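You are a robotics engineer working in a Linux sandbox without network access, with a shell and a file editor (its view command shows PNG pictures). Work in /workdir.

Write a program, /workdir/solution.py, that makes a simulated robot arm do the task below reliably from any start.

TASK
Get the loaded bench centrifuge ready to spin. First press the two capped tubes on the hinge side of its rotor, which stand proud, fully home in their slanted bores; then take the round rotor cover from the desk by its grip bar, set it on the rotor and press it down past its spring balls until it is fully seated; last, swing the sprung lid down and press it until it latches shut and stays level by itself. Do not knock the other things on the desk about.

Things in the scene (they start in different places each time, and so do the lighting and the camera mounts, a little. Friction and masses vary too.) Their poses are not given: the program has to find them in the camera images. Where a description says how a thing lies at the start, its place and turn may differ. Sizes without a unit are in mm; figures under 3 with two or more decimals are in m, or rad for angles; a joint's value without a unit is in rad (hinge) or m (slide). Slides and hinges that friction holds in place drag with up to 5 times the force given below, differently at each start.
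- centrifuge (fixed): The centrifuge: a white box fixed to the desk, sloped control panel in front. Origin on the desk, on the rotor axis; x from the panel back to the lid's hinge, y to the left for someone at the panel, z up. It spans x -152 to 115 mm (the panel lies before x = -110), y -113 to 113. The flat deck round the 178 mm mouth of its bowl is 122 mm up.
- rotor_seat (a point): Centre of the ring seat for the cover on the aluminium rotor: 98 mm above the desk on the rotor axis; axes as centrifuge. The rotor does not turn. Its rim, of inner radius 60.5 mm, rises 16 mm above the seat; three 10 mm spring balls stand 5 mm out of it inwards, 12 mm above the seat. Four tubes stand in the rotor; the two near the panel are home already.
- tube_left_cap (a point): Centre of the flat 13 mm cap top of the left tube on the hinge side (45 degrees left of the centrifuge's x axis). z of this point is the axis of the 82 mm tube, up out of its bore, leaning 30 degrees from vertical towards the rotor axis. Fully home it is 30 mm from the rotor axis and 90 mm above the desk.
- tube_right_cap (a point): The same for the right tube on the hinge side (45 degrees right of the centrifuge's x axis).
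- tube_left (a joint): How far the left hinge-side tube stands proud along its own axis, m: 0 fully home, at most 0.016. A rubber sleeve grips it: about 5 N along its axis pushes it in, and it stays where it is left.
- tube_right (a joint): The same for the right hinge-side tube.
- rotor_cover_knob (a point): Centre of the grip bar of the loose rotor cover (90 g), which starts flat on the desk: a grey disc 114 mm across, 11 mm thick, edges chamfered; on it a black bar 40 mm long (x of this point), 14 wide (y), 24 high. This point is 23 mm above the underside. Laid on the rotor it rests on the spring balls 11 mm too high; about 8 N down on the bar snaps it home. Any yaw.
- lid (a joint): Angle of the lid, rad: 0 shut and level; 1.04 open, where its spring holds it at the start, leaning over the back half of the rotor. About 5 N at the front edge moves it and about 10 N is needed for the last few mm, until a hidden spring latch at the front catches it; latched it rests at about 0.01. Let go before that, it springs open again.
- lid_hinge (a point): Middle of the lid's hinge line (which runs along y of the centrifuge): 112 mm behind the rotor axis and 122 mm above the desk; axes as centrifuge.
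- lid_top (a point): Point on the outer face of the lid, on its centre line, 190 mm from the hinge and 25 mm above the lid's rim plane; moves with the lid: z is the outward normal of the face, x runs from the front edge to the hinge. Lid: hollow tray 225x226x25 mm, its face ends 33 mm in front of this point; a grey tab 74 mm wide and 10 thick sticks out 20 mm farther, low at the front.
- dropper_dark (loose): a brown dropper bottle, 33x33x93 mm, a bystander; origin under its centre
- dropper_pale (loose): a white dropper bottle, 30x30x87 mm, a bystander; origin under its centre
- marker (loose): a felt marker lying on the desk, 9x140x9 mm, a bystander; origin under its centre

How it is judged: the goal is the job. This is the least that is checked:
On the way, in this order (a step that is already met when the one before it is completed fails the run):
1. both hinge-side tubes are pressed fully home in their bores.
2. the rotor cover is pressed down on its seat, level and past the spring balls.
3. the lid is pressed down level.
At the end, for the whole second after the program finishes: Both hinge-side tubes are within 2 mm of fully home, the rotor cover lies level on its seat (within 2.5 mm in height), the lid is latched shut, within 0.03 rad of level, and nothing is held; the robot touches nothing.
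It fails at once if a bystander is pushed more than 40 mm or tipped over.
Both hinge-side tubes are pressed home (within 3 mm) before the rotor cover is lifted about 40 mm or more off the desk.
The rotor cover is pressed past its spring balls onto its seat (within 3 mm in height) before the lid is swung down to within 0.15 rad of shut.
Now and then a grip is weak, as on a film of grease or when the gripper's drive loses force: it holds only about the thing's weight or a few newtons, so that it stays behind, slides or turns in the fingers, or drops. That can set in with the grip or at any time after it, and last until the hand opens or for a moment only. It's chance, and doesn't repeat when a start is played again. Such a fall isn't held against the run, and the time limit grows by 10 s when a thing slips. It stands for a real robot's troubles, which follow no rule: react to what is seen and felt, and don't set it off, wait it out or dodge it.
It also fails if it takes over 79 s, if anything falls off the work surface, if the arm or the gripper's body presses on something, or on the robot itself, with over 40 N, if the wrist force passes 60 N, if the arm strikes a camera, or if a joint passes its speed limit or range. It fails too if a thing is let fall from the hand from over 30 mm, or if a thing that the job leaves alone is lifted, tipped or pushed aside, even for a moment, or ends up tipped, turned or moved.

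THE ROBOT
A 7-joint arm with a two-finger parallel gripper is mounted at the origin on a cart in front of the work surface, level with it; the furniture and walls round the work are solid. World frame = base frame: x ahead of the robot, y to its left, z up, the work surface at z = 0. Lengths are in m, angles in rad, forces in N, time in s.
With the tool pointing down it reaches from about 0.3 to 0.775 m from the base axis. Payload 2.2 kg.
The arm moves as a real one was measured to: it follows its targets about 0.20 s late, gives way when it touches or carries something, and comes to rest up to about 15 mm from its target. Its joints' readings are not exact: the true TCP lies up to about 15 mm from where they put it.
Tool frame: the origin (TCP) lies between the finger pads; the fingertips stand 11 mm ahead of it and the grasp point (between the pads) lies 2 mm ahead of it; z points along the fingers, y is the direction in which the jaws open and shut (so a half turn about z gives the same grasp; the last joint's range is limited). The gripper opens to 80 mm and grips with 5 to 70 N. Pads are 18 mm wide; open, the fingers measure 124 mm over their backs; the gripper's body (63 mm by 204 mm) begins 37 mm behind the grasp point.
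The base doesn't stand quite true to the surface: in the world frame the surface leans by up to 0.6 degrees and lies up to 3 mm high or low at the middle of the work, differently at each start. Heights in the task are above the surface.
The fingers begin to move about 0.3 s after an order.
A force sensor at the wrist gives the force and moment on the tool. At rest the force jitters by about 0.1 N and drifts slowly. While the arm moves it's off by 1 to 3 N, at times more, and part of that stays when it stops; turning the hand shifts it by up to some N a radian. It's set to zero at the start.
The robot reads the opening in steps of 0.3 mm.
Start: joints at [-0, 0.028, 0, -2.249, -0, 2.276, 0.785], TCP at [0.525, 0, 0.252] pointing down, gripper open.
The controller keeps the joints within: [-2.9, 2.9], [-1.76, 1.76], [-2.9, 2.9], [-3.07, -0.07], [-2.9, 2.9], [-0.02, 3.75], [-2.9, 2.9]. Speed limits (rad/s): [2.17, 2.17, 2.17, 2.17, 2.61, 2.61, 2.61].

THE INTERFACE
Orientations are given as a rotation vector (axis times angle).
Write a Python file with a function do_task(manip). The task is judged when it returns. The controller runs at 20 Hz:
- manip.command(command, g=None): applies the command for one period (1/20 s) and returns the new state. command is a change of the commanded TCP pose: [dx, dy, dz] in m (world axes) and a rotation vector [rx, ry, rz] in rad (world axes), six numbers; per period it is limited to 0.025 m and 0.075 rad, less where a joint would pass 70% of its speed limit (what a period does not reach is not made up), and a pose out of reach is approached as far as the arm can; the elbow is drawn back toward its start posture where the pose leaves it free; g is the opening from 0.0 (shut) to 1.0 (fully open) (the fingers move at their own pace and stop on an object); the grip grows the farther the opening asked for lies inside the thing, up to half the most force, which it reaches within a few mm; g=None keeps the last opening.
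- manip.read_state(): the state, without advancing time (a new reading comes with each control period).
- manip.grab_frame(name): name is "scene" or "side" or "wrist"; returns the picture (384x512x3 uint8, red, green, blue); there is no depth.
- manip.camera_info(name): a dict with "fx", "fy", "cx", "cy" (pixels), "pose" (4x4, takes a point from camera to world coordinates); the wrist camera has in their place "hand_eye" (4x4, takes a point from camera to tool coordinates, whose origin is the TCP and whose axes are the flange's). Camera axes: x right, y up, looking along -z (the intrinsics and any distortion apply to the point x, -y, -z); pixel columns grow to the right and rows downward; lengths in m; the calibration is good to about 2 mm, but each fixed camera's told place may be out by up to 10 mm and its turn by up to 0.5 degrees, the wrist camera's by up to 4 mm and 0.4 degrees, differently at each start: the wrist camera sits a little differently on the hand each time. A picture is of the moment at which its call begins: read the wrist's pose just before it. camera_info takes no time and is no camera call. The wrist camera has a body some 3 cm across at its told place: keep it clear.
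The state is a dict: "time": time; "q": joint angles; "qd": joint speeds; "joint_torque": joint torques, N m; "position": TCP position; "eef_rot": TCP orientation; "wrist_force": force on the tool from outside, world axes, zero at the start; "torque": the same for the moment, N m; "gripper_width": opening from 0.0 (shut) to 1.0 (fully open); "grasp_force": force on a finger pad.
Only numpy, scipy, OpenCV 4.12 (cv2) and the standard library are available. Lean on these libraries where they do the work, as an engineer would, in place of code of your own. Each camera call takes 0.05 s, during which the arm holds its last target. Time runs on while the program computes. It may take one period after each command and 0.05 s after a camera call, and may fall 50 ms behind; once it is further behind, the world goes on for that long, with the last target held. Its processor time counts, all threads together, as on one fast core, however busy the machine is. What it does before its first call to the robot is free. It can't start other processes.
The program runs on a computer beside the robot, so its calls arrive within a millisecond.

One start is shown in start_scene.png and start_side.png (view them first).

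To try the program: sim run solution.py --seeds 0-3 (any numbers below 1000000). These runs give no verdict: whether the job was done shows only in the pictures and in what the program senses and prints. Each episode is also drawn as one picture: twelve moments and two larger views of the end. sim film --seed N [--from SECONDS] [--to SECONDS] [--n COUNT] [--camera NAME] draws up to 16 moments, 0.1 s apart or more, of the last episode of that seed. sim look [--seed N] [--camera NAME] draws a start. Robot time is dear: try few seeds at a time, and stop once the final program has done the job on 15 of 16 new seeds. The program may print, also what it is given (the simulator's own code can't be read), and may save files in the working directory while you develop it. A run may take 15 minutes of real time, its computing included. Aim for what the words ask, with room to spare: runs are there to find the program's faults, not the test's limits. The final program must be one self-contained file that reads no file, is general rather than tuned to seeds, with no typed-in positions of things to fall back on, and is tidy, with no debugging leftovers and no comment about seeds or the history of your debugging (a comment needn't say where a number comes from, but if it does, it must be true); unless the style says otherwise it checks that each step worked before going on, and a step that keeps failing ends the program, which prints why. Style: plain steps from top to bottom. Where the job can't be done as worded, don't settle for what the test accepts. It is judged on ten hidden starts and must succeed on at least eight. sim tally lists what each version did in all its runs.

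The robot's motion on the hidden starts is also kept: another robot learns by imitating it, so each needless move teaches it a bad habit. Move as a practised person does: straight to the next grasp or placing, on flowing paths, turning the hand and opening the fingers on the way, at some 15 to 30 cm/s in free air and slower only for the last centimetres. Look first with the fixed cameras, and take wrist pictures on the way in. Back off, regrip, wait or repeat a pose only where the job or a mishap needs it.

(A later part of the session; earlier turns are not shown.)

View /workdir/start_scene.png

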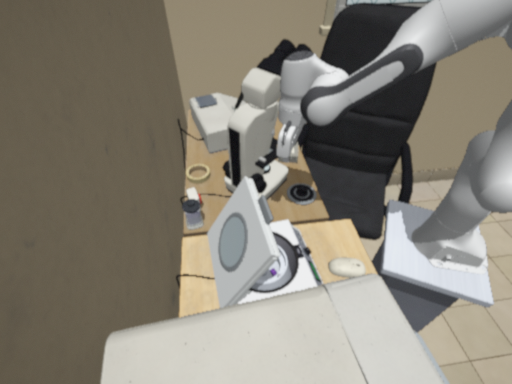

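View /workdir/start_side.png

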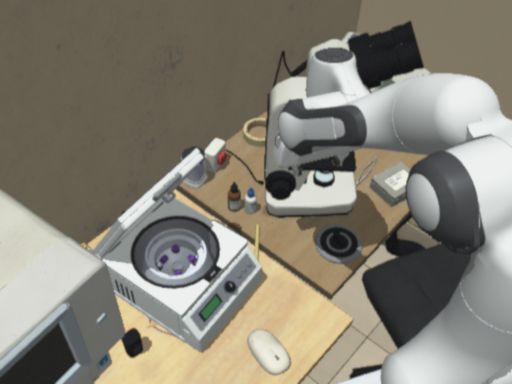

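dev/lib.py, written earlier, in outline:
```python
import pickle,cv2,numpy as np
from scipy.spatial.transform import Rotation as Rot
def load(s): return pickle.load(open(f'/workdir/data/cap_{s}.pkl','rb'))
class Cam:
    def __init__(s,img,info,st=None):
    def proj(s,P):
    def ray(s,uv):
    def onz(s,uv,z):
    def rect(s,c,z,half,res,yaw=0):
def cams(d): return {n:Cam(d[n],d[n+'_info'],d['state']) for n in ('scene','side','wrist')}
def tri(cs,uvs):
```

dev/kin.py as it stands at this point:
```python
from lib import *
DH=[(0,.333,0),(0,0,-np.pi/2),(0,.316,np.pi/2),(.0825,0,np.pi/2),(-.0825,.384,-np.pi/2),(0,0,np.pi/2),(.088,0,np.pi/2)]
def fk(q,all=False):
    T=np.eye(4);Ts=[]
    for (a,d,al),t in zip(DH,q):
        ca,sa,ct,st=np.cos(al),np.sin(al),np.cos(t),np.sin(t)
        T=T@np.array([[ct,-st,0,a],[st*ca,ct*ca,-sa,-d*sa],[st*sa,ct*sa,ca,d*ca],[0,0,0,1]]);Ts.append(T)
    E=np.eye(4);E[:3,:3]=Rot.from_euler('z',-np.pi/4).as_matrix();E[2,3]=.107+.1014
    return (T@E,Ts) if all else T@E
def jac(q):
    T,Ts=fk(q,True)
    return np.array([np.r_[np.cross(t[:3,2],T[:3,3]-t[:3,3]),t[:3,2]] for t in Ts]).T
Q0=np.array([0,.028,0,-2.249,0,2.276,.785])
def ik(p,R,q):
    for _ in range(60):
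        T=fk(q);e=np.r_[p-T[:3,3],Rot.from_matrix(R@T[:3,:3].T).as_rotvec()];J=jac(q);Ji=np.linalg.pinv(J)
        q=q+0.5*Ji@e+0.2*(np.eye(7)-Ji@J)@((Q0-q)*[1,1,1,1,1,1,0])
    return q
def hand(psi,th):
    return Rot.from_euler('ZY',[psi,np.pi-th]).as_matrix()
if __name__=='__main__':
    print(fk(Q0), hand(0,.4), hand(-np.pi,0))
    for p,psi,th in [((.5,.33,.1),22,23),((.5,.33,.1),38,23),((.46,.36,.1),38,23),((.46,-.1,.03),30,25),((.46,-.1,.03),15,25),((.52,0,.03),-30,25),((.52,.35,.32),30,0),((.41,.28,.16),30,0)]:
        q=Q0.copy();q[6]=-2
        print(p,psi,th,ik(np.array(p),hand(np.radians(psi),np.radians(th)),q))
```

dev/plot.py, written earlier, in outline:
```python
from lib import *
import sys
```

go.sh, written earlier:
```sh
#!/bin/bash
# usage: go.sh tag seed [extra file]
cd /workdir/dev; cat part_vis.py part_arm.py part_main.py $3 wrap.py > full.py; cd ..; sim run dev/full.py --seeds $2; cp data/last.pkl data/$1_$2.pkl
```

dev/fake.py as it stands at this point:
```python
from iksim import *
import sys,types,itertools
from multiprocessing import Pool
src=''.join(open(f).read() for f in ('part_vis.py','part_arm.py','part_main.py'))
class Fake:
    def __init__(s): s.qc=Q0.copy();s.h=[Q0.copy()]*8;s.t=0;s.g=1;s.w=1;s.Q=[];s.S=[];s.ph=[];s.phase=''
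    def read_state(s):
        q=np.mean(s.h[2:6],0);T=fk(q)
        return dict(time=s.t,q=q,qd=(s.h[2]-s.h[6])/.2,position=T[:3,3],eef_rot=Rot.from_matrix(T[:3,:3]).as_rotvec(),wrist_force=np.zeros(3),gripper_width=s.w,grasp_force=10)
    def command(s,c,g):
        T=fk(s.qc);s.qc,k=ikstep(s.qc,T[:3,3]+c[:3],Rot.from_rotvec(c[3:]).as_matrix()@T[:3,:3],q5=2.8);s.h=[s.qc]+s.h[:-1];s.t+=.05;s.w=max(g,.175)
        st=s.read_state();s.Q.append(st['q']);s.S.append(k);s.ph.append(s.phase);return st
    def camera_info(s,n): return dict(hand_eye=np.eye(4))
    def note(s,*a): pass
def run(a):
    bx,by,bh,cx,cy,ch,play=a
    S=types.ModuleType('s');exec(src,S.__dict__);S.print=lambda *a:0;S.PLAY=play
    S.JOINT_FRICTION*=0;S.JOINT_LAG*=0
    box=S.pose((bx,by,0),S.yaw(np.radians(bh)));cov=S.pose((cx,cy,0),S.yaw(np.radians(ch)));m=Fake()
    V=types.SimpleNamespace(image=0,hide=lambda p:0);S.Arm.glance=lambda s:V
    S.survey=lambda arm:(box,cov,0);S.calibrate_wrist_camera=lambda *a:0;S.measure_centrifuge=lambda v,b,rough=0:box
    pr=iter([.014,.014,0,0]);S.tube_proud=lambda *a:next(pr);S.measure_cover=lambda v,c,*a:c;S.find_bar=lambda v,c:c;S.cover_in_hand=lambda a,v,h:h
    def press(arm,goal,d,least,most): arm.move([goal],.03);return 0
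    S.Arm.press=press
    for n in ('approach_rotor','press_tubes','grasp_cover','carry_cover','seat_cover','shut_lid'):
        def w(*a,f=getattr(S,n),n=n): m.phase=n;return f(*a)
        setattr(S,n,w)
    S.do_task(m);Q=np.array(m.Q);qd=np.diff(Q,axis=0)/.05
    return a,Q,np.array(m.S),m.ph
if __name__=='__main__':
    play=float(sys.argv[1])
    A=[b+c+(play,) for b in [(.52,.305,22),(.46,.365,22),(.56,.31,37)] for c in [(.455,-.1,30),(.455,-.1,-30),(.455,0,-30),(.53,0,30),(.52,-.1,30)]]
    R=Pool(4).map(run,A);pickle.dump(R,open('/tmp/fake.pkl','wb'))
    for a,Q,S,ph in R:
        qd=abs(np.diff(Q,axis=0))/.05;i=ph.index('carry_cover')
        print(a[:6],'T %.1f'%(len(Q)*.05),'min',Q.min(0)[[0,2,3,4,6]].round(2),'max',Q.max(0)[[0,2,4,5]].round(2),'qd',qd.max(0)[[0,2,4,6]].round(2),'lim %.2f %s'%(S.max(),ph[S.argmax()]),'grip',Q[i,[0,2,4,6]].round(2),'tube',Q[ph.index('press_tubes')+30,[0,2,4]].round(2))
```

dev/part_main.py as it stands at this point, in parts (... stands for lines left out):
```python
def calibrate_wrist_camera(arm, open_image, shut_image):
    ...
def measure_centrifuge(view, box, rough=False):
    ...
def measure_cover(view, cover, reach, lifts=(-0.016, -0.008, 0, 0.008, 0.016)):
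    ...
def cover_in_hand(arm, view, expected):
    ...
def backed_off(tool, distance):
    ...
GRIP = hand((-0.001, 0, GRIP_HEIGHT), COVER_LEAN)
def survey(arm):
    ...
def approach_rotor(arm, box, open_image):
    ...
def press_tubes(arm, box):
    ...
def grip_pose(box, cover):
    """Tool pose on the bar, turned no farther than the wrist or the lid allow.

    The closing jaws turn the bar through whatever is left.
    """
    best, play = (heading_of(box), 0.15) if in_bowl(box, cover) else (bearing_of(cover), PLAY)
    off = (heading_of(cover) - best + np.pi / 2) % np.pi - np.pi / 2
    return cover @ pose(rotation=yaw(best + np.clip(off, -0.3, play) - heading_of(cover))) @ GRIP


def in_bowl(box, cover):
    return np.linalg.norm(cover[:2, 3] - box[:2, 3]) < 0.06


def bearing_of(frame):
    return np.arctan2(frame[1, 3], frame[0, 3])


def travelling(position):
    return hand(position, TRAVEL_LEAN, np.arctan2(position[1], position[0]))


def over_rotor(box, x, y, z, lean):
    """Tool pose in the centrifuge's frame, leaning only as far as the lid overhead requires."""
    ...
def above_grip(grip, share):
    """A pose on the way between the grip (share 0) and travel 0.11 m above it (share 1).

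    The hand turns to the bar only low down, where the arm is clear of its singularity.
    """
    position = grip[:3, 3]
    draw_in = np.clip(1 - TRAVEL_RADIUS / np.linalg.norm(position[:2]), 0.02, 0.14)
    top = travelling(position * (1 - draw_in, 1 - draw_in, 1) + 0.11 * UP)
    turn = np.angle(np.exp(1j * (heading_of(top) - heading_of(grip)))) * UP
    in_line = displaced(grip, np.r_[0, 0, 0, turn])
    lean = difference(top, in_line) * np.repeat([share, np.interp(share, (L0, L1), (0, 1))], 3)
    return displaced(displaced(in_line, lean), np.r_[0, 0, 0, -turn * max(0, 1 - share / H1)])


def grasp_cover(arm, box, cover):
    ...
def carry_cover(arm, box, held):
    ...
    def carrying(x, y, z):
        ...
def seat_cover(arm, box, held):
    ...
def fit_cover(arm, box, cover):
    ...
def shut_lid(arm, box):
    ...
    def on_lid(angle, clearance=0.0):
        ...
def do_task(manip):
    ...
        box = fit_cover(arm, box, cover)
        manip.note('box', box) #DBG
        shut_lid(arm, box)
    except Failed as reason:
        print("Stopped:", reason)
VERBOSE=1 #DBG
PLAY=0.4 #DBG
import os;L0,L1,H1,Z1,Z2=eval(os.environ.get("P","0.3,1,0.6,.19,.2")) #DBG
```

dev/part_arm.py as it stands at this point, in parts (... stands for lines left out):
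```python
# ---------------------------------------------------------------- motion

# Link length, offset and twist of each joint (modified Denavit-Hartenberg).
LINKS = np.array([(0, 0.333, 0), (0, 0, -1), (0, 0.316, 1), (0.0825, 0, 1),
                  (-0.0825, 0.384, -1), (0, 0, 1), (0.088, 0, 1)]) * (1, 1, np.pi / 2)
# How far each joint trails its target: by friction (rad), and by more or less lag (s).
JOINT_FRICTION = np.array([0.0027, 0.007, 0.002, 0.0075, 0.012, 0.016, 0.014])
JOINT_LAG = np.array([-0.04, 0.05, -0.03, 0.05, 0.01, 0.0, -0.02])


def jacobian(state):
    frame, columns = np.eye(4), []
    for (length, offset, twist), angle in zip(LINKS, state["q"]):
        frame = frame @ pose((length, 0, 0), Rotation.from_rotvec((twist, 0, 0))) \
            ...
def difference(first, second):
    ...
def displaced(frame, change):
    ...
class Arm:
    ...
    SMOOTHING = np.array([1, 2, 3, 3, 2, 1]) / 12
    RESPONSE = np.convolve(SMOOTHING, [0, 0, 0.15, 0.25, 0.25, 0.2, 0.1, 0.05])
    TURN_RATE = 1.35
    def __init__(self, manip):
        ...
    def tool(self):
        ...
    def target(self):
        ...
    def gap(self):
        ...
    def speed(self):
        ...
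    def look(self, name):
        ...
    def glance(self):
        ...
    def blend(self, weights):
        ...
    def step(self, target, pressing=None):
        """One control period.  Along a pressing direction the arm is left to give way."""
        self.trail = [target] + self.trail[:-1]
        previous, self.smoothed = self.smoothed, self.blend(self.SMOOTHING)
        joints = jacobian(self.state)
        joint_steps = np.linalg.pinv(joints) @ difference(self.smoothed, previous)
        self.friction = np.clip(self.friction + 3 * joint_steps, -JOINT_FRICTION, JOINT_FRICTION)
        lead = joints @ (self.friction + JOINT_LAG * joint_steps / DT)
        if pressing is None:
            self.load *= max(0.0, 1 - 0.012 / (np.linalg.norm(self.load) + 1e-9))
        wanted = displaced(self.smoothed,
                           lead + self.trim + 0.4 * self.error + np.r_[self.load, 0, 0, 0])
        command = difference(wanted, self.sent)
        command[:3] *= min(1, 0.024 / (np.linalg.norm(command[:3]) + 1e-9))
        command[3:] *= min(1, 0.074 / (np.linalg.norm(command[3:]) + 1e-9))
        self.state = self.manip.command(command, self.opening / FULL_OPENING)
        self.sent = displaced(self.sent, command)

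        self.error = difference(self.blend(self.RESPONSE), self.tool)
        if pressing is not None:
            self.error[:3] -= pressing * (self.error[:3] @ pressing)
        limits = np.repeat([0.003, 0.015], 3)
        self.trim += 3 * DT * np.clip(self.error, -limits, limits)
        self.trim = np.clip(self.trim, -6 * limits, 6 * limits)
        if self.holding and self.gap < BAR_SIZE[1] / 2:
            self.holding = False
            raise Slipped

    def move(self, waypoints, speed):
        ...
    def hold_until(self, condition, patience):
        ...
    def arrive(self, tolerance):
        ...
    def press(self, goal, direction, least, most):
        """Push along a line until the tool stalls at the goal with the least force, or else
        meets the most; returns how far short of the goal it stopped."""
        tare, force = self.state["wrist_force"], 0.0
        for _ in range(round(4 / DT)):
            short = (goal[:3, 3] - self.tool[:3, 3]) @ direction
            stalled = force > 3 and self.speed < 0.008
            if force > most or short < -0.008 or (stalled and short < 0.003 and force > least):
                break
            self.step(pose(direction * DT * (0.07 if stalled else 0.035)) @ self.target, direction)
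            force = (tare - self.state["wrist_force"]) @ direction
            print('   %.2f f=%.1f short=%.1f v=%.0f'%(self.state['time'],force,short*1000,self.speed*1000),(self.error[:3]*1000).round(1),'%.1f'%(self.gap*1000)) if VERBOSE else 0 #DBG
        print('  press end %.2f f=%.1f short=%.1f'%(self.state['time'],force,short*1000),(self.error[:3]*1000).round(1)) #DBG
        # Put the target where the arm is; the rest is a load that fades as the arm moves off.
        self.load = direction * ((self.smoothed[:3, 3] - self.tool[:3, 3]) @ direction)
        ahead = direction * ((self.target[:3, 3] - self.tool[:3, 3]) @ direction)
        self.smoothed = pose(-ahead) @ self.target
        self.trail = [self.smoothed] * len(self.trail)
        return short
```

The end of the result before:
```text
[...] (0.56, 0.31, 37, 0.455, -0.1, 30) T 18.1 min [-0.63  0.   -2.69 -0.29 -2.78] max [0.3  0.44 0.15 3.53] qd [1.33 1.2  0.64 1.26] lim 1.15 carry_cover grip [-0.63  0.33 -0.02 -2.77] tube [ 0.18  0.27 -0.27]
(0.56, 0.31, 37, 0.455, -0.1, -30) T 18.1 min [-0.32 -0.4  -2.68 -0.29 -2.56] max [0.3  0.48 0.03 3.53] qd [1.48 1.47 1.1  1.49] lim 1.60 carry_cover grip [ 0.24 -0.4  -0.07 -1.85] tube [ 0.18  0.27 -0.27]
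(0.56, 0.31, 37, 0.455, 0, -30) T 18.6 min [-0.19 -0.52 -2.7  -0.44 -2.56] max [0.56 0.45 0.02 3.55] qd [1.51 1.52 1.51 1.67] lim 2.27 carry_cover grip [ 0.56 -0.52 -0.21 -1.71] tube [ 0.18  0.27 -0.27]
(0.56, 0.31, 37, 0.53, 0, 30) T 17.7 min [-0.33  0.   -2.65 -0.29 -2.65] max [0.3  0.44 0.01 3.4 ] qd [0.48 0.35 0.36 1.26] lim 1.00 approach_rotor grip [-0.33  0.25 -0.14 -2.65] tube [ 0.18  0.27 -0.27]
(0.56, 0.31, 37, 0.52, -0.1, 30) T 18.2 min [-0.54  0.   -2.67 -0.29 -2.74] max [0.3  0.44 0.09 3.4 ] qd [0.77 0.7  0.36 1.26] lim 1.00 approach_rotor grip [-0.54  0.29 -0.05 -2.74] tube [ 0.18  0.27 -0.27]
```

```bash
cd /workdir/dev; python3 - <<'E'
s=open('part_main.py').read()
s=s.replace("Z1)","0.19)").replace("Z2-0.005","0.195").replace("Z2,","0.20,")
s=s.replace("np.repeat([share, np.interp(share, (L0, L1), (0, 1))], 3)","share").replace("share / H1","share / 0.6")
s='\n'.join(l for l in s.split('\n') if not l.startswith(('import os;','PLAY=')))
s=s.replace('''    best, play = (heading_of(box), 0.15) if in_bowl(box, cover) else (bearing_of(cover), PLAY)
''','''    if in_bowl(box, cover):
        best, play = heading_of(box), (-0.15, 0.15)
    else:
        best, play = np.arctan2(cover[1, 3], cover[0, 3]), (-0.3, 0.2)
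''').replace("np.clip(off, -0.3, play)","np.clip(off, *play)").replace('''def bearing_of(frame):
    return np.arctan2(frame[1, 3], frame[0, 3])


''','')
open('part_main.py','w').write(s)
s=open('part_arm.py').read()
s=s.replace('''        joint_steps = np.linalg.pinv(joints) @ difference''','''        to_joints = np.linalg.pinv(joints)
        joint_steps = to_joints @ difference''')
s=s.replace('''        command[:3] *= min(1, 0.024 / (np.linalg.norm(command[:3]) + 1e-9))
        command[3:] *= min(1, 0.074 / (np.linalg.norm(command[3:]) + 1e-9))
''','''        # Stay inside the controller's limits, for it would drop whatever passes them.
        command /= max(1, np.linalg.norm(command[:3]) / 0.024, np.linalg.norm(command[3:]) / 0.074,
                       np.max(np.abs(to_joints @ command) / (0.62 * JOINT_SPEEDS * DT)))
''').replace('''JOINT_LAG = ''','''JOINT_SPEEDS = np.array([2.17] * 4 + [2.61] * 3)
JOINT_LAG = ''').replace("(0.07 if stalled else 0.035)","(0.06 if stalled else 0.03)").replace("-6 * limits, 6 * limits","-8 * limits, 8 * limits")
open('part_arm.py','w').write(s)
E
./go.sh b 0; python3 plot.py ../data/b_0.pkl
```

View /workdir/pics/plot.png

```text
seed 0: ran (15.26 s, 0.11 s of it while the program computed)
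  peaks (forces smoothed over 0.04 s; joint_speed as a share of its limit): {'wrist_N': 29.56, 'joint_speed': 0.69}
  printed:
    cover [487.8 -62.1   2.6] [ 0.   -1.04 -0.01] 171
    he [ 2.3 -1.4  2.8] 48
    box [522.6 303.   10.5] [21.85 -2.15  0.03] 77 eye [-206.  -21.  268.]
    box [520.2 304.    9. ] [21.9  -1.7   0.19] 98 eye [-153.  -20.  238.]
    proud {-1: 13.6, 1: 8.2} 3.5583
       4.16 f=-0.7 short=46.4 v=121 [1.7 2.9 0.3] 0.3
       4.21 f=-0.5 short=40.3 v=109 [ 1.1  3.1 -0. ] 0.3
       4.26 f=-0.6 short=34.7 v=93 [ 0.9  2.8 -0.1] 0.3
       4.31 f=-1.0 short=29.9 v=75 [1.  1.9 0.1] 0.3
       4.36 f=-0.8 short=26.0 v=59 [1.1 0.7 0.5] 0.3
       4.41 f=-0.1 short=23.1 v=46 [ 1.2 -0.6  0.8] 0.3
       4.46 f=-0.5 short=20.9 v=36 [ 1.2 -1.6  1. ] 0.3
       4.51 f=-0.3 short=19.2 v=27 [ 0.9 -2.4  1. ] 0.3
       4.56 f=-0.3 short=17.9 v=24 [ 0.6 -2.7  0.9] 0.3
       4.61 f=0.9 short=16.7 v=23 [ 0.2 -2.7  0.7] 0.3
       4.66 f=7.4 short=15.6 v=9 [-0.  -2.9  0.6] 0.3
       4.71 f=6.4 short=15.2 v=4 [ 0.  -3.   0.7] 0.3
       4.76 f=6.8 short=15.3 v=2 [ 0.  -2.9  0.6] 0.3
       4.81 f=7.5 short=15.2 v=1 [ 0.  -2.9  0.6] 0.3
       4.86 f=8.4 short=15.2 v=1 [ 0.  -2.9  0.6] 0.3
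       4.91 f=9.4 short=15.1 v=1 [ 0.1 -2.9  0.7] 0.3
       4.96 f=10.4 short=15.1 v=4 [ 0.1 -2.9  0.7] 0.3
       5.01 f=10.5 short=14.9 v=10 [ 0.2 -2.8  0.7] 0.3
       5.06 f=10.5 short=14.6 v=16 [ 0.3 -2.7  0.8] 0.3
       5.11 f=11.1 short=14.0 v=23 [ 0.4 -2.7  0.8] 0.3
       5.16 f=11.0 short=13.0 v=32 [ 0.4 -2.6  0.8] 0.3
       5.21 f=11.0 short=11.6 v=38 [ 0.3 -2.5  0.7] 0.3
       5.26 f=11.3 short=9.8 v=41 [ 0.3 -2.5  0.7] 0.3
       5.31 f=10.7 short=7.9 v=41 [ 0.4 -2.4  0.7] 0.3
       5.36 f=11.4 short=5.8 v=39 [ 0.3 -2.4  0.7] 0.3
       5.41 f=10.9 short=3.8 v=37 [ 0.3 -2.4  0.7] 0.3
       5.46 f=23.5 short=1.9 v=15 [ 0.  -2.7  0.6] 0.3
       5.51 f=22.8 short=0.9 v=6 [-0.  -2.8  0.6] 0.3
      press end 5.51 f=22.8 short=1.0 [-0.  -2.8  0.6]
       6.16 f=-0.5 short=33.8 v=148 [-7.5  5.5  1.1] 0.3
       6.21 f=-0.6 short=31.4 v=154 [-4.6  3.8  0.9] 0.3
       6.26 f=-0.9 short=28.4 v=140 [-1.3  1.7  0.6] 0.3
       6.31 f=-1.3 short=25.2 v=109 [ 1.8 -0.5  0.2] 0.3
       6.36 f=-1.5 short=22.4 v=70 [ 3.9 -2.6 -0.4] 0.3
       6.41 f=-1.4 short=20.3 v=34 [ 5.1 -3.7 -0.8] 0.3
       6.46 f=-1.4 short=18.8 v=21 [ 5.3 -3.7 -0.7] 0.3
       6.51 f=-1.0 short=17.7 v=37 [ 4.7 -2.8 -0.3] 0.3
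       6.56 f=-0.9 short=16.9 v=48 [ 3.5 -1.3  0.2] 0.3
       6.61 f=-1.2 short=16.1 v=50 [2.1 0.5 0.8] 0.3
       6.66 f=5.4 short=15.4 v=23 [0.7 1.9 1.2] 0.3
       6.71 f=10.6 short=14.5 v=15 [0.7 1.4 1. ] 0.3
       6.76 f=9.8 short=14.1 v=6 [0.8 1.2 0.9] 0.3
       6.81 f=9.6 short=14.1 v=4 [0.8 1.2 0.9] 0.3
       6.86 f=9.7 short=14.1 v=1 [0.8 1.1 0.8] 0.3
       6.91 f=10.7 short=14.1 v=2 [0.8 1.2 0.9] 0.3
       6.96 f=10.8 short=14.0 v=5 [0.9 1.2 0.9] 0.3
       7.01 f=11.2 short=13.9 v=6 [1.  1.3 1. ] 0.3
       7.06 f=11.4 short=13.6 v=14 [1.  1.3 1. ] 0.3
       7.11 f=11.6 short=13.1 v=24 [1.  1.3 1. ] 0.3
       7.16 f=12.1 short=12.2 v=34 [1.  1.3 1. ] 0.3
       7.21 f=12.0 short=10.7 v=41 [1.1 1.3 1. ] 0.3
       7.26 f=11.7 short=8.9 v=45 [1.1 1.3 1. ] 0.3
       7.31 f=11.9 short=6.7 v=47 [1.1 1.2 1. ] 0.3
       7.36 f=12.0 short=4.4 v=46 [1.1 1.2 1. ] 0.3
       7.41 f=31.1 short=2.1 v=25 [0.7 1.2 0.8] 0.3
       7.46 f=26.3 short=0.7 v=12 [0.5 1.2 0.8] 0.3
       7.51 f=25.8 short=0.8 v=5 [0.6 1.  0.7] 0.3
      press end 7.51 f=25.8 short=0.8 [0.6 1.  0.7]
    box [520.9 303.9   8.7] [21.88 -1.64  0.17] 111 eye [-143.  -31.  259.]
    proud {-1: -0.2, 1: 0.4} 8.4583
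    cover [493.9 -59.8   3.6] [27.   -1.02 -0.82] 163
    bar 30.0
    grasp 11.6583 [3.8 0.3 0.4] 0.014882981366459627 17.69198430958042 [-0.44  0.56  0.3  -2.56  0.07  3.53 -2.74]
    cover [448.1 213.  174.7] [20.27 11.34 -0.29] 68
      in hand [ 9.4 -0.4 -5.1] [ 0.2 -0.9  0.6] gap 14.3
    box [520.9 303.9   8.7] [21.88 -1.64  0.17] 0 eye [-169.  -80.  257.]
    Stopped: the wrist camera cannot make out the centrifuge's bowl
seed 0 drawn, picture: /workdir/pics/film_16_0.png
1 run
```

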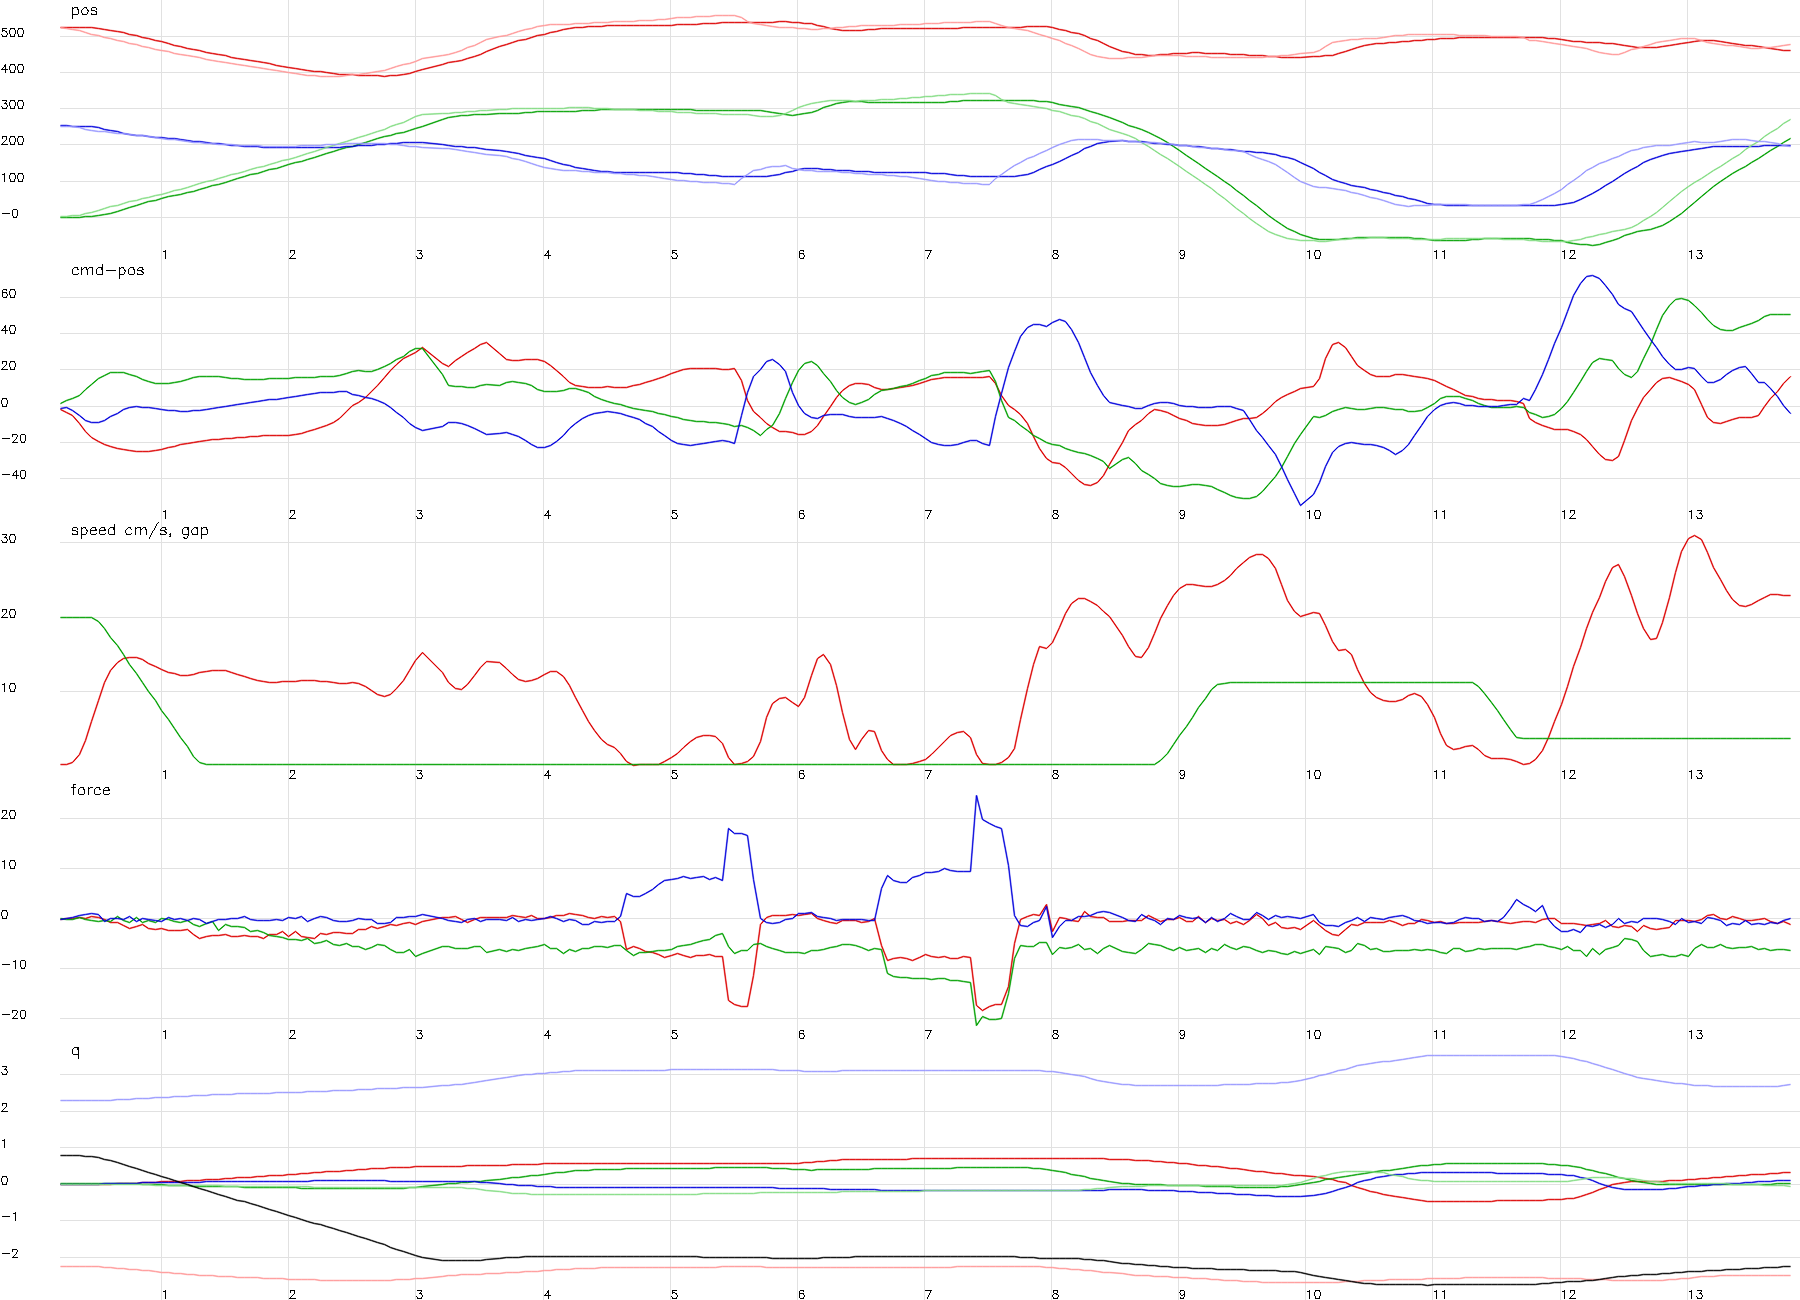

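```bash
cd /workdir/dev; cat > clr.py <<'E'
from lib import *
import sys
def clearance(st,box):
    T=np.eye(4);T[:3,:3]=Rot.from_rotvec(st['eef_rot']).as_matrix();T[:3,3]=st['position'];M=np.linalg.inv(T)@box
    out={}
    for n,P in dict(hook=[(-.009,y,.293) for y in (-.012,0,.012)],tab=[(-.011,y,.332) for y in np.linspace(-.037,.037,7)],edge=[(-.001,y,.314) for y in np.linspace(-.113,.113,15)]).items():
        p=np.array(P)@M[:3,:3].T+M[:3,3]
        col=np.hypot(np.maximum(np.hypot(p[:,0],p[:,1])-.044,-.02).clip(0),np.maximum(p[:,2]+.101,0))+np.minimum(np.hypot(p[:,0],p[:,1])-.044,0)*(p[:,2]<-.101)
        hd=np.linalg.norm(np.maximum(abs(p-[0,0,-.07])-[.03,.104,.035],0),axis=1)
        fg=np.linalg.norm(np.maximum(abs(p-[0,0,-.012])-[.01,.03,.023],0),axis=1)
        out[n]=min(col.min(),hd.min(),fg.min())*1000
    return out,np.linalg.inv(M)
if __name__=='__main__':
    D=pickle.load(open(sys.argv[1],'rb'));box=dict(D['notes']).get('box')
    if box is None: box=np.eye(4);box[:3,:3]=Rot.from_euler('ZYX',[21.9,-1.6,.3],degrees=True).as_matrix();box[:3,3]=.520,.3045,.009
    for c,g,s in D['log']:
        if float(sys.argv[2])<=s['time']<=float(sys.argv[3]):
            o,M=clearance(s,box);print('%.2f'%s['time'],(M[:3,3]*1000).round(),'lean %.1f'%np.degrees(np.arctan2(M[0,2],-M[2,2])),{k:round(v) for k,v in o.items()},s['wrist_force'].round(1),s['joint_torque'].round(1))
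E
python3 clr.py ../data/b_0.pkl 7.4 8.3; python3 - <<'E'
from lib import *
D=pickle.load(open('../data/b_0.pkl','rb'));P=[p['img'] for p in D['pics'] if p['name']=='wrist']
save('z1',(255*(np.vstack([np.hstack(P[1:4]),np.hstack(P[4:7])])/255)**.7).astype(np.uint8))
E
```

View /workdir/pics/z1.png

```text
7.41 [ 14.  16. 102.] lean 22.8 {'hook': 9, 'tab': 23, 'edge': 25} [-17.4 -21.2  24.6] [  2.3 -31.7  -0.   18.2   1.5   3.3   0.1]
7.46 [ 14.  16. 102.] lean 22.8 {'hook': 9, 'tab': 23, 'edge': 25} [-18.4 -19.6  19.7] [  2.  -31.6  -0.8  18.8   1.7   3.6   0.1]
7.51 [ 14.  16. 102.] lean 22.8 {'hook': 9, 'tab': 23, 'edge': 25} [-17.4 -20.2  19. ] [  2.4 -31.1  -0.2  18.8   1.6   3.6   0.1]
7.56 [ 14.  16. 102.] lean 22.9 {'hook': 9, 'tab': 23, 'edge': 25} [-17.1 -20.1  18.3] [  2.4 -30.9  -0.3  18.8   1.7   3.6   0.1]
7.61 [ 14.  16. 102.] lean 22.9 {'hook': 9, 'tab': 23, 'edge': 25} [-17.2 -20.   18. ] [  2.2 -32.9  -0.4  18.9   1.7   3.8  -0. ]
7.66 [ 14.  16. 103.] lean 22.9 {'hook': 9, 'tab': 23, 'edge': 25} [-13.5 -14.9  10.5] [  1.  -36.7  -1.5  18.7   1.6   3.7  -0.2]
7.71 [ 13.  16. 103.] lean 22.9 {'hook': 10, 'tab': 23, 'edge': 25} [-5.  -7.9  0.6] [ -0.3 -40.4  -2.8  18.1   1.5   3.2  -0.4]
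7.76 [ 13.  16. 105.] lean 23.0 {'hook': 9, 'tab': 22, 'edge': 24} [-0.3 -5.4 -1.4] [ -0.8 -42.1  -3.   16.9   1.2   2.4  -0.5]
7.81 [ 15.  15. 109.] lean 23.3 {'hook': 7, 'tab': 21, 'edge': 23} [ 0.5 -5.5 -1.7] [ -0.7 -42.3  -2.5  16.3   0.9   2.4  -0.4]
7.86 [ 16.  14. 115.] lean 23.6 {'hook': 4, 'tab': 18, 'edge': 20} [ 0.9 -5.6 -0.7] [ -0.6 -42.   -2.3  16.1   0.8   2.3  -0.4]
7.91 [ 17.  13. 122.] lean 23.7 {'hook': 1, 'tab': 15, 'edge': 17} [ 0.6 -4.8 -0.4] [ -0.3 -41.1  -2.1  15.8   0.5   2.3  -0.3]
7.96 [ 16.  11. 130.] lean 23.8 {'hook': -1, 'tab': 13, 'edge': 15} [ 2.7 -4.7  2.4] [ -0.  -40.3  -1.8  16.2   0.4   2.5  -0.4]
8.01 [ 11.  10. 137.] lean 23.4 {'hook': 0, 'tab': 13, 'edge': 15} [-2.5 -7.1 -3.9] [  0.  -41.1  -1.9  18.6   0.5   2.9  -0.4]
8.06 [  6.   9. 144.] lean 23.1 {'hook': 1, 'tab': 14, 'edge': 16} [ 0.2 -5.8 -1.5] [ -0.3 -39.3  -1.8  17.7   0.7   2.2  -0.4]
8.11 [  2.   8. 152.] lean 22.8 {'hook': 1, 'tab': 14, 'edge': 17} [ 0.1 -5.9 -0.3] [ -0.7 -37.9  -1.4  17.4   1.2   2.2  -0.3]
8.16 [ -3.   6. 162.] lean 22.2 {'hook': 1, 'tab': 13, 'edge': 16} [-0.4 -5.7 -0.4] [ -0.9 -36.5  -0.8  17.3   1.8   2.2  -0.3]
8.21 [ -9.   4. 171.] lean 21.5 {'hook': 1, 'tab': 13, 'edge': 16} [-0.6 -5.1  0.5] [ -0.7 -34.9  -0.1  17.1   1.7   2.1  -0.5]
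8.26 [-15.   2. 180.] lean 20.4 {'hook': 1, 'tab': 13, 'edge': 16} [ 1.3 -6.1  0.3] [ -0.6 -33.    0.1  16.8   1.7   2.1  -0.5]
```

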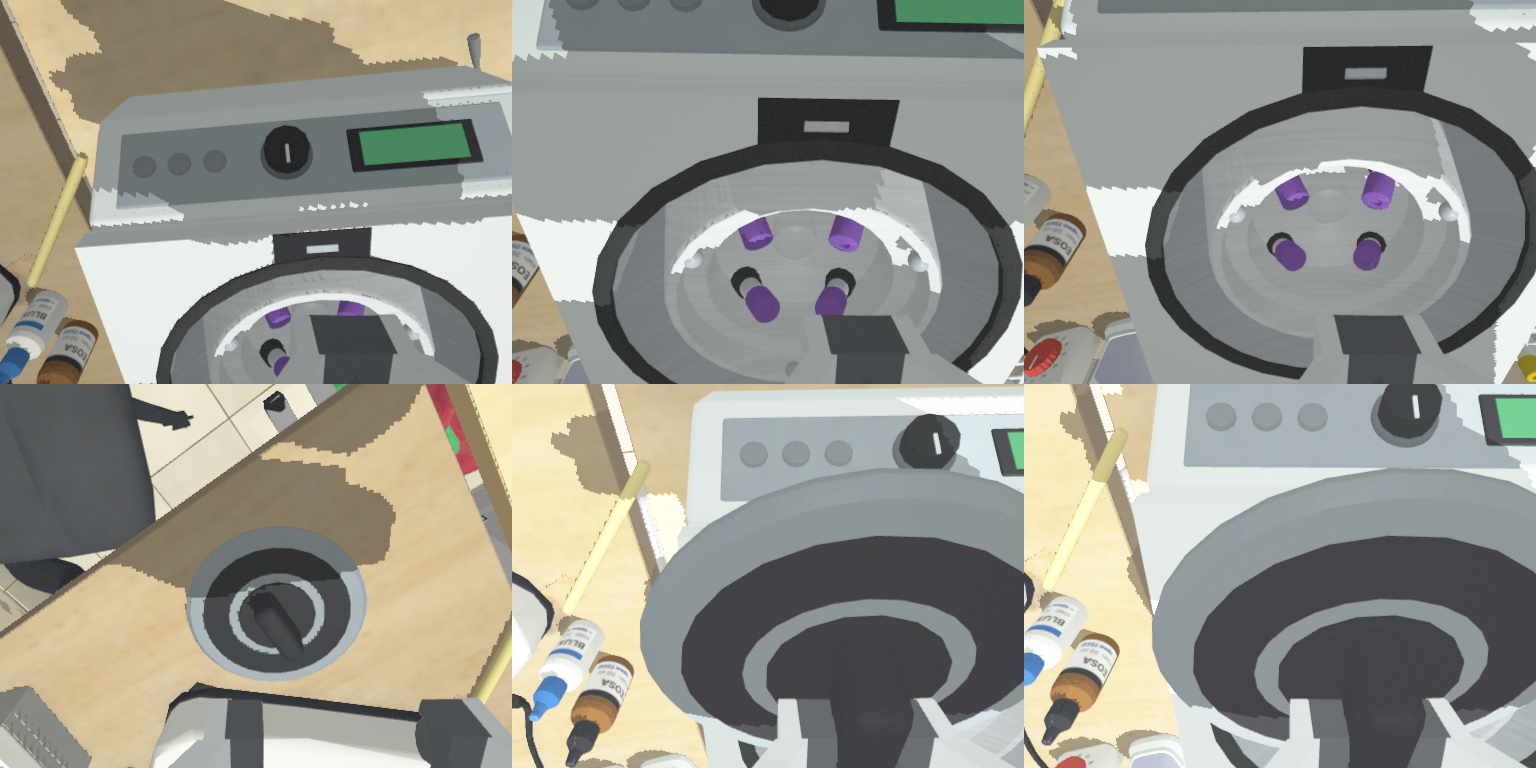

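```bash
cd /workdir; sim film --seed 0 --from 10.9 --to 12.0 --n 12 --camera wrist; cd dev; cat > ident2.py <<'E'
from lib import *
from kin import *
from plot import plot
import sys
rows=[]
for f in sys.argv[1:]:
    D=pickle.load(open(f'../data/{f}.pkl','rb'));s0=D['pics'][0]['state'];p=s0['position'].copy();R=Rot.from_rotvec(s0['eef_rot']);t=[];qc=[];q=[];qd=[];F=[];tq=[]
    for c,g,s in D['log']:
        p=p+c[:3];R=Rot.from_rotvec(c[3:])*R;x=s['q'].copy()
        for _ in range(3):
            T=fk(x);x=x+np.linalg.pinv(jac(x))@np.r_[p-[0,0,.0002]-T[:3,3],(R*Rot.from_matrix(T[:3,:3]).inv()).as_rotvec()]
        t.append(s['time']);qc.append(x);q.append(s['q']);qd.append(s['qd']);F.append(s['wrist_force'])
    t,qc,q,qd,F=map(np.array,(t,qc,q,qd,F));rows.append((t,qc,q,qd,F))
t,qc,q,qd,F=rows[-1]
plot([('joint %d: cmd-q (prev cmd), 0.2*qd'%(j+1),np.c_[np.r_[qc[:1,j],qc[:-1,j]]-q[:,j],.2*qd[:,j]]) for j in (1,3,5)],t,'plot',H=380)
for j in range(7):
  best=None
  for dl in (0,1,2):
    A=[];B=[]
    for t,qc,q,qd,F in rows:
        qdd=np.gradient(qd[:,j],t);free=np.convolve(abs(F[:,2])>2.5,np.ones(5),'same')==0
        for i in range(3,len(t)):
            if free[i] and abs(qd[i,j])>.02 and t[i]-t[i-3]<.16: A.append([qd[i,j],np.sign(qd[i,j]),qdd[i],1]);B.append(qc[i-dl,j]-q[i,j])
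    A=np.array(A);B=np.array(B);x=np.linalg.lstsq(A,B,rcond=None)[0];print(j+1,dl,x,'%.4f'%(A@x-B).std(),len(B))
E
python3 ident2.py e2_0 b_0
```

View /workdir/pics/plot.png

```text
picture: /workdir/pics/part_0_0.png
1 0 [ 0.1725  0.0069  0.0058 -0.0033] 0.0204 240
1 1 [ 0.1284  0.0061  0.0023 -0.0034] 0.0200 240
1 2 [ 0.0906  0.0034  0.0001 -0.0023] 0.0199 240
2 0 [ 0.2467  0.0224  0.0263 -0.0065] 0.0105 274
2 1 [ 0.2117  0.02    0.0164 -0.0083] 0.0086 274
2 2 [ 0.171   0.0182  0.007  -0.0095] 0.0084 274
3 0 [0.1942 0.0076 0.0061 0.0016] 0.0175 228
3 1 [0.1503 0.0069 0.0015 0.0019] 0.0163 228
3 2 [ 0.1079  0.0055 -0.0021  0.0016] 0.0153 228
4 0 [0.2486 0.0203 0.0265 0.0001] 0.0093 280
4 1 [ 0.2113  0.0193  0.0163 -0.0006] 0.0081 280
4 2 [ 0.1694  0.0184  0.0063 -0.0011] 0.0084 280
5 0 [ 0.2265  0.0152  0.0066 -0.0032] 0.0204 172
5 1 [ 0.1802  0.0152 -0.0016 -0.0035] 0.0208 172
5 2 [ 0.1231  0.0152 -0.0067 -0.0046] 0.0205 172
6 0 [ 0.1961  0.0203  0.0088 -0.0052] 0.0156 257
6 1 [ 0.1503  0.0209  0.0019 -0.0069] 0.0147 257
6 2 [ 0.1006  0.0215 -0.0035 -0.0078] 0.0144 257
7 0 [0.1951 0.0317 0.0107 0.0145] 0.0211 239
7 1 [0.1467 0.033  0.0012 0.0154] 0.0218 239
7 2 [ 0.0963  0.0344 -0.0056  0.0163] 0.0225 239
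```

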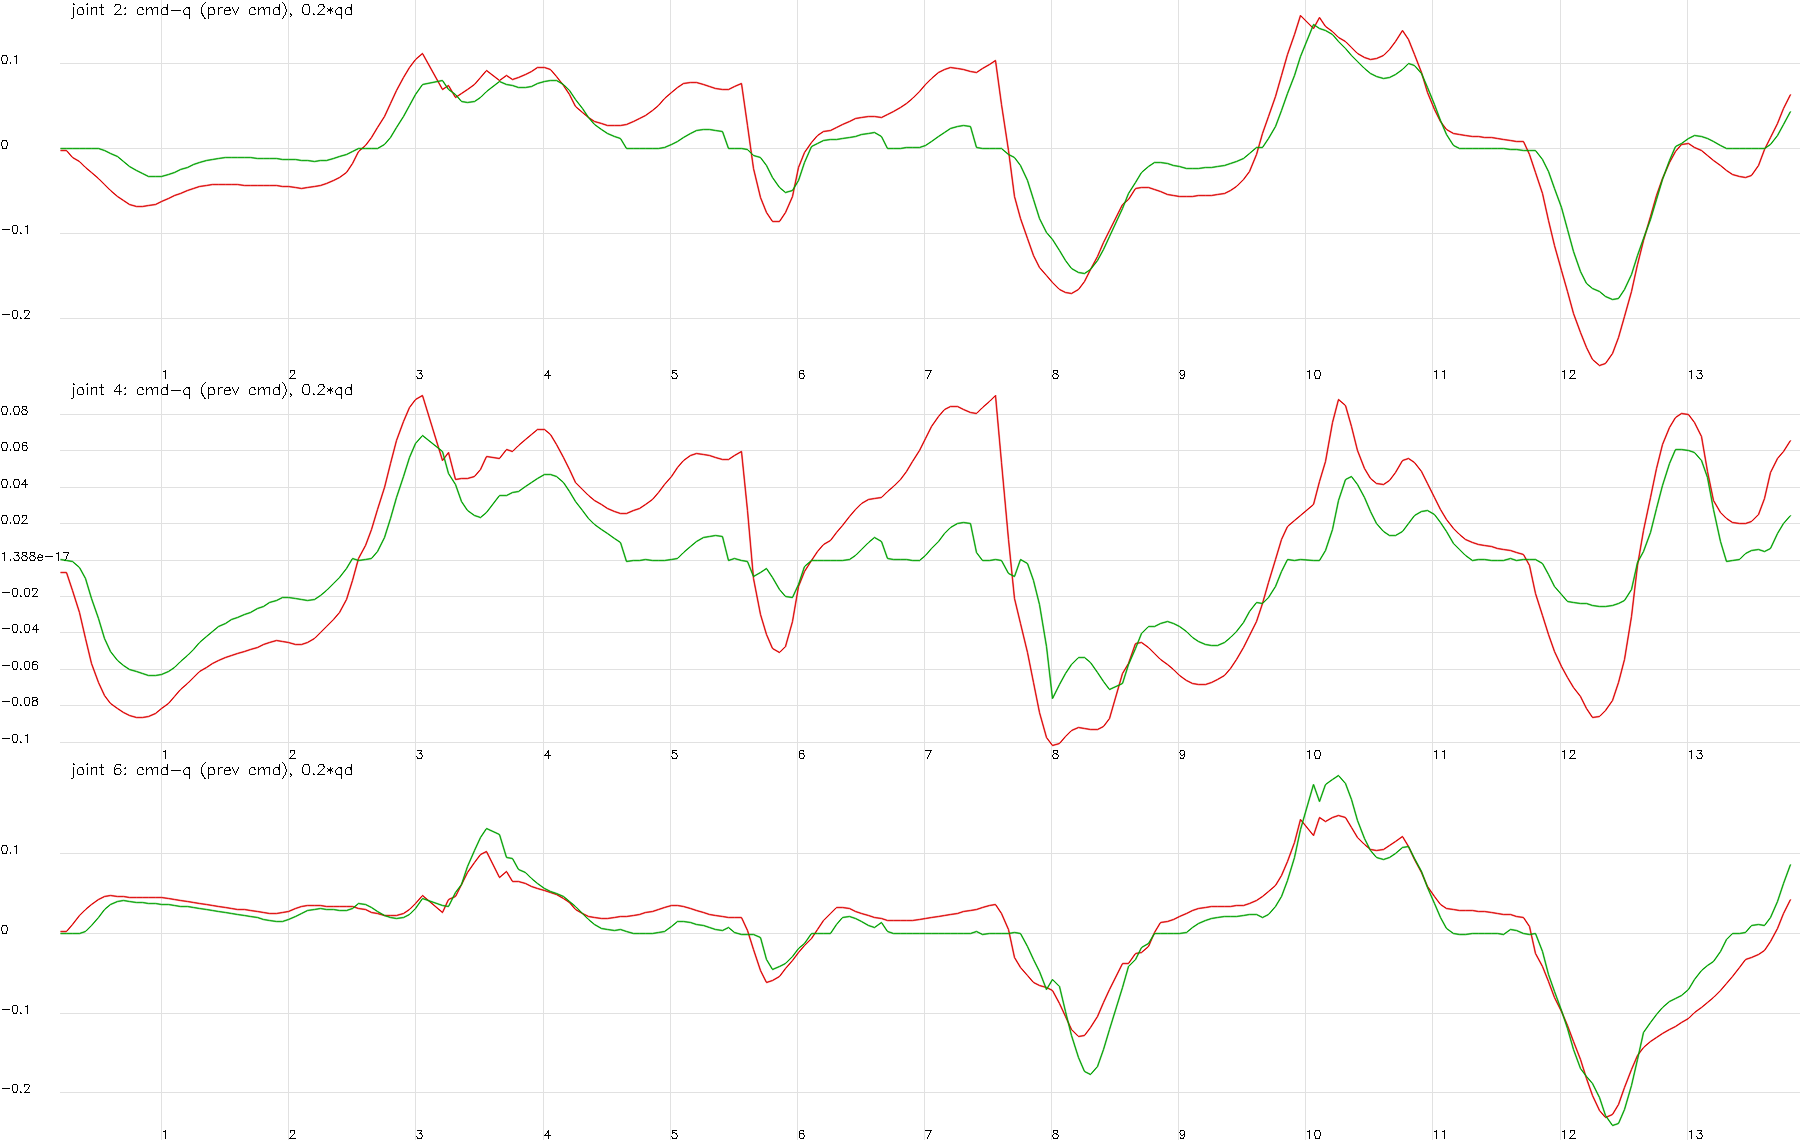

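```bash
cd /workdir/dev; cat >> ident2.py <<'E'
print('coupled')
for js in ([1,3,5],[0,2,4,6]):
    A=[];B=[]
    for t,qc,q,qd,F in rows:
        qdd=np.gradient(qd,t,axis=0);free=np.convolve(abs(F[:,2])>2.5,np.ones(5),'same')==0
        for i in range(3,len(t)):
            if free[i] and (abs(qd[i,js])>.01).all() and t[i]-t[i-3]<.16 and (t[i]<9.9 or len(sys.argv)>3): A.append(np.r_[qd[i,js],np.sign(qd[i,js]),qdd[i,js]]);B.append(qc[i-1,js]-q[i,js])
    A=np.array(A);B=np.array(B);x=np.linalg.lstsq(A,B,rcond=None)[0];print(x.T,(A@x-B).std(0),len(B))
E
python3 ident2.py e2_0 b_0 | sed -n '/coupled/,$p'
```

View /workdir/pics/part_0_0.png

```text
coupled
[[ 0.1757  0.0159  0.0015  0.0186  0.0082 -0.0057  0.016   0.0051  0.0016]
 [ 0.0372  0.1604  0.0005  0.0088  0.0131 -0.0046  0.0044  0.0112  0.0011]
 [ 0.0268 -0.0416  0.1175  0.0037 -0.0022  0.0175  0.0099 -0.0109  0.0018]] [0.0029 0.0018 0.0019] 176
[[ 0.0585  0.014   0.117   0.0945  0.0616 -0.0137 -0.0088 -0.0576  0.0028 -0.004   0.0024  0.012 ]
 [ 0.0623  0.0847 -0.1183 -0.0904 -0.0574  0.0184  0.0112  0.0542  0.0088  0.016  -0.0036 -0.0118]
 [-0.0209  0.0669  0.1829  0.0339  0.0069 -0.0044  0.0083 -0.0246 -0.0036 -0.0033  0.0072  0.0056]
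 [-0.0169 -0.0724 -0.0098  0.1334  0.006   0.0052  0.001   0.029   0.0077  0.006  -0.003   0.0021]] [0.0043 0.0045 0.002  0.0015] 89
```

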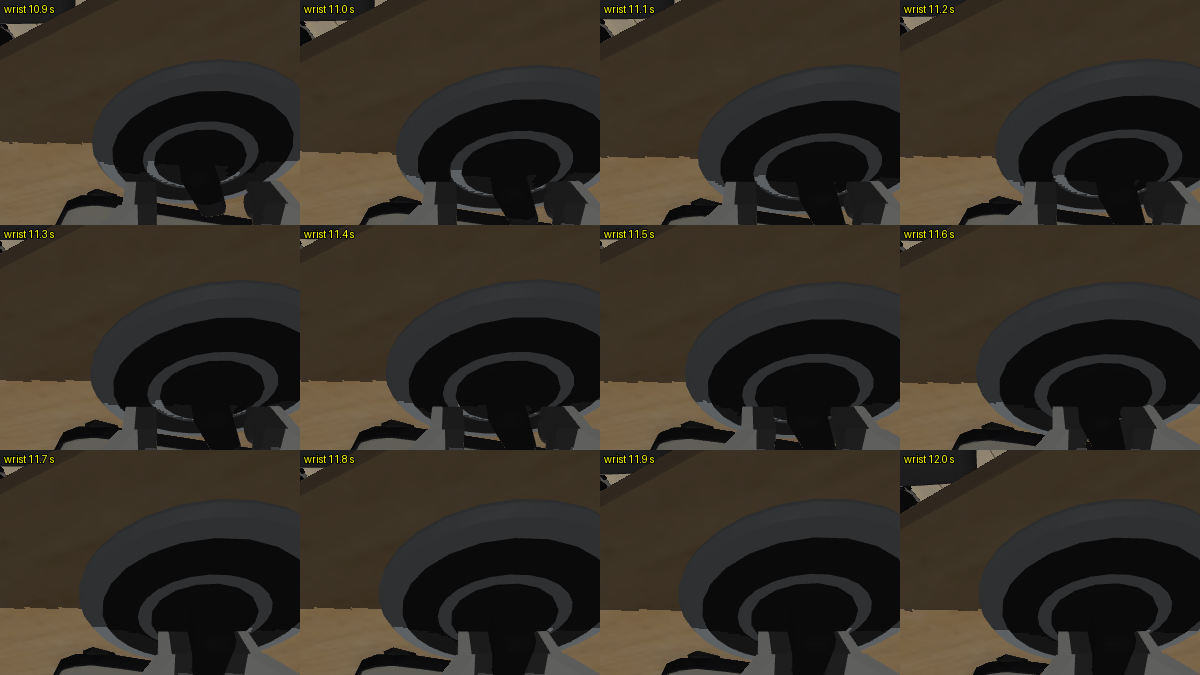

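```bash
cd /workdir/dev; cat > ident3.py <<'E'
from lib import *
from kin import *
import sys
from scipy.optimize import least_squares
def data(files):
    S=[]
    for f in files:
        f,tmax=(f.split(':')+[99])[:2]
        D=pickle.load(open(f'../data/{f}.pkl','rb'));s0=D['pics'][0]['state'];p=s0['position'].copy();R=Rot.from_rotvec(s0['eef_rot']);o=[]
        for c,g,s in D['log']: p=p+c[:3];R=Rot.from_rotvec(c[3:])*R;o.append((p,R,s))
        t=np.array([a[2]['time'] for a in o]);qd=np.array([a[2]['qd'] for a in o]);qdd=np.gradient(qd,t,axis=0);F=np.array([a[2]['wrist_force'] for a in o])
        free=np.convolve(abs(F[:,2])>2.8,np.ones(5),'same')==0
        for i in range(3,len(o)-1):
            s=o[i][2]
            if free[i] and t[i+1]-t[i-2]<.16 and t[i]<float(tmax) and (abs(qd[i,[1,3]])>.015).all():
                e=np.r_[o[i-1][0]-s['position'],(o[i-1][1]*Rot.from_rotvec(s['eef_rot']).inv()).as_rotvec()]
                S.append((jac(s['q']),qd[i],qdd[i],e))
    return [np.array(a) for a in zip(*S)]
J,qd,qdd,e=data(sys.argv[1:]);w=np.array([1,1,1,.2,.2,.2])*1000
KQ=np.array([40,30,50,25,35,25,10.]);JT=J.transpose(0,2,1);v=np.einsum('nij,nj->ni',J,qd);a=np.einsum('nij,nj->ni',J,qdd)
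def pred(x,inertia=1):
    K=np.diag(KQ)+JT@np.diag(np.repeat(x[:2]*[100,10],3))@J
    tau=x[2:9]*np.tanh(qd/.01)+x[9:16]*qd+inertia*(np.r_[x[16:18],x[16],x[18],0,0,0]*qdd+np.einsum('nij,nj->ni',JT[:,:,:3],a[:,:3])*x[19])
    return (J@np.linalg.solve(K,tau[...,None]))[...,0]+x[20]*v
x0=np.r_[4,1.5,np.ones(7)*.5,np.ones(7)*2,.3,.5,.3,2,.1]
for inertia in (1,0):
    o=least_squares(lambda x:np.r_[((pred(x,inertia)-e)*w).ravel(),(x-x0)*.5],x0,loss='soft_l1');x=o.x
    print('Kx',x[:2],'fric',x[2:9].round(2),'visc',x[9:16].round(2),'M',x[16:20].round(2),'T',x[20].round(3),'res',((pred(x,inertia)-e)*w).std(0).round(2),len(e))
E
python3 ident3.py e2_0 b_0:9.9 a_0:9.3
```

```text
Kx [1.7259 0.1608] fric [0.42 1.05 0.31 0.74 0.86 0.27 0.19] visc [2.32 2.98 0.58 4.6  1.9  1.81 0.6 ] M [0.38 0.74 0.45 1.68] T 0.094 res [1.34 1.19 1.81 1.25 1.31 1.62] 316
Kx [1.3778 0.0728] fric [0.48 0.94 0.28 0.67 0.78 0.37 0.17] visc [1.38 3.02 1.86 4.18 1.55 1.6  0.54] M [0.3 0.5 0.3 2. ] T 0.094 res [2.91 2.54 3.76 1.21 1.14 1.59] 316
```

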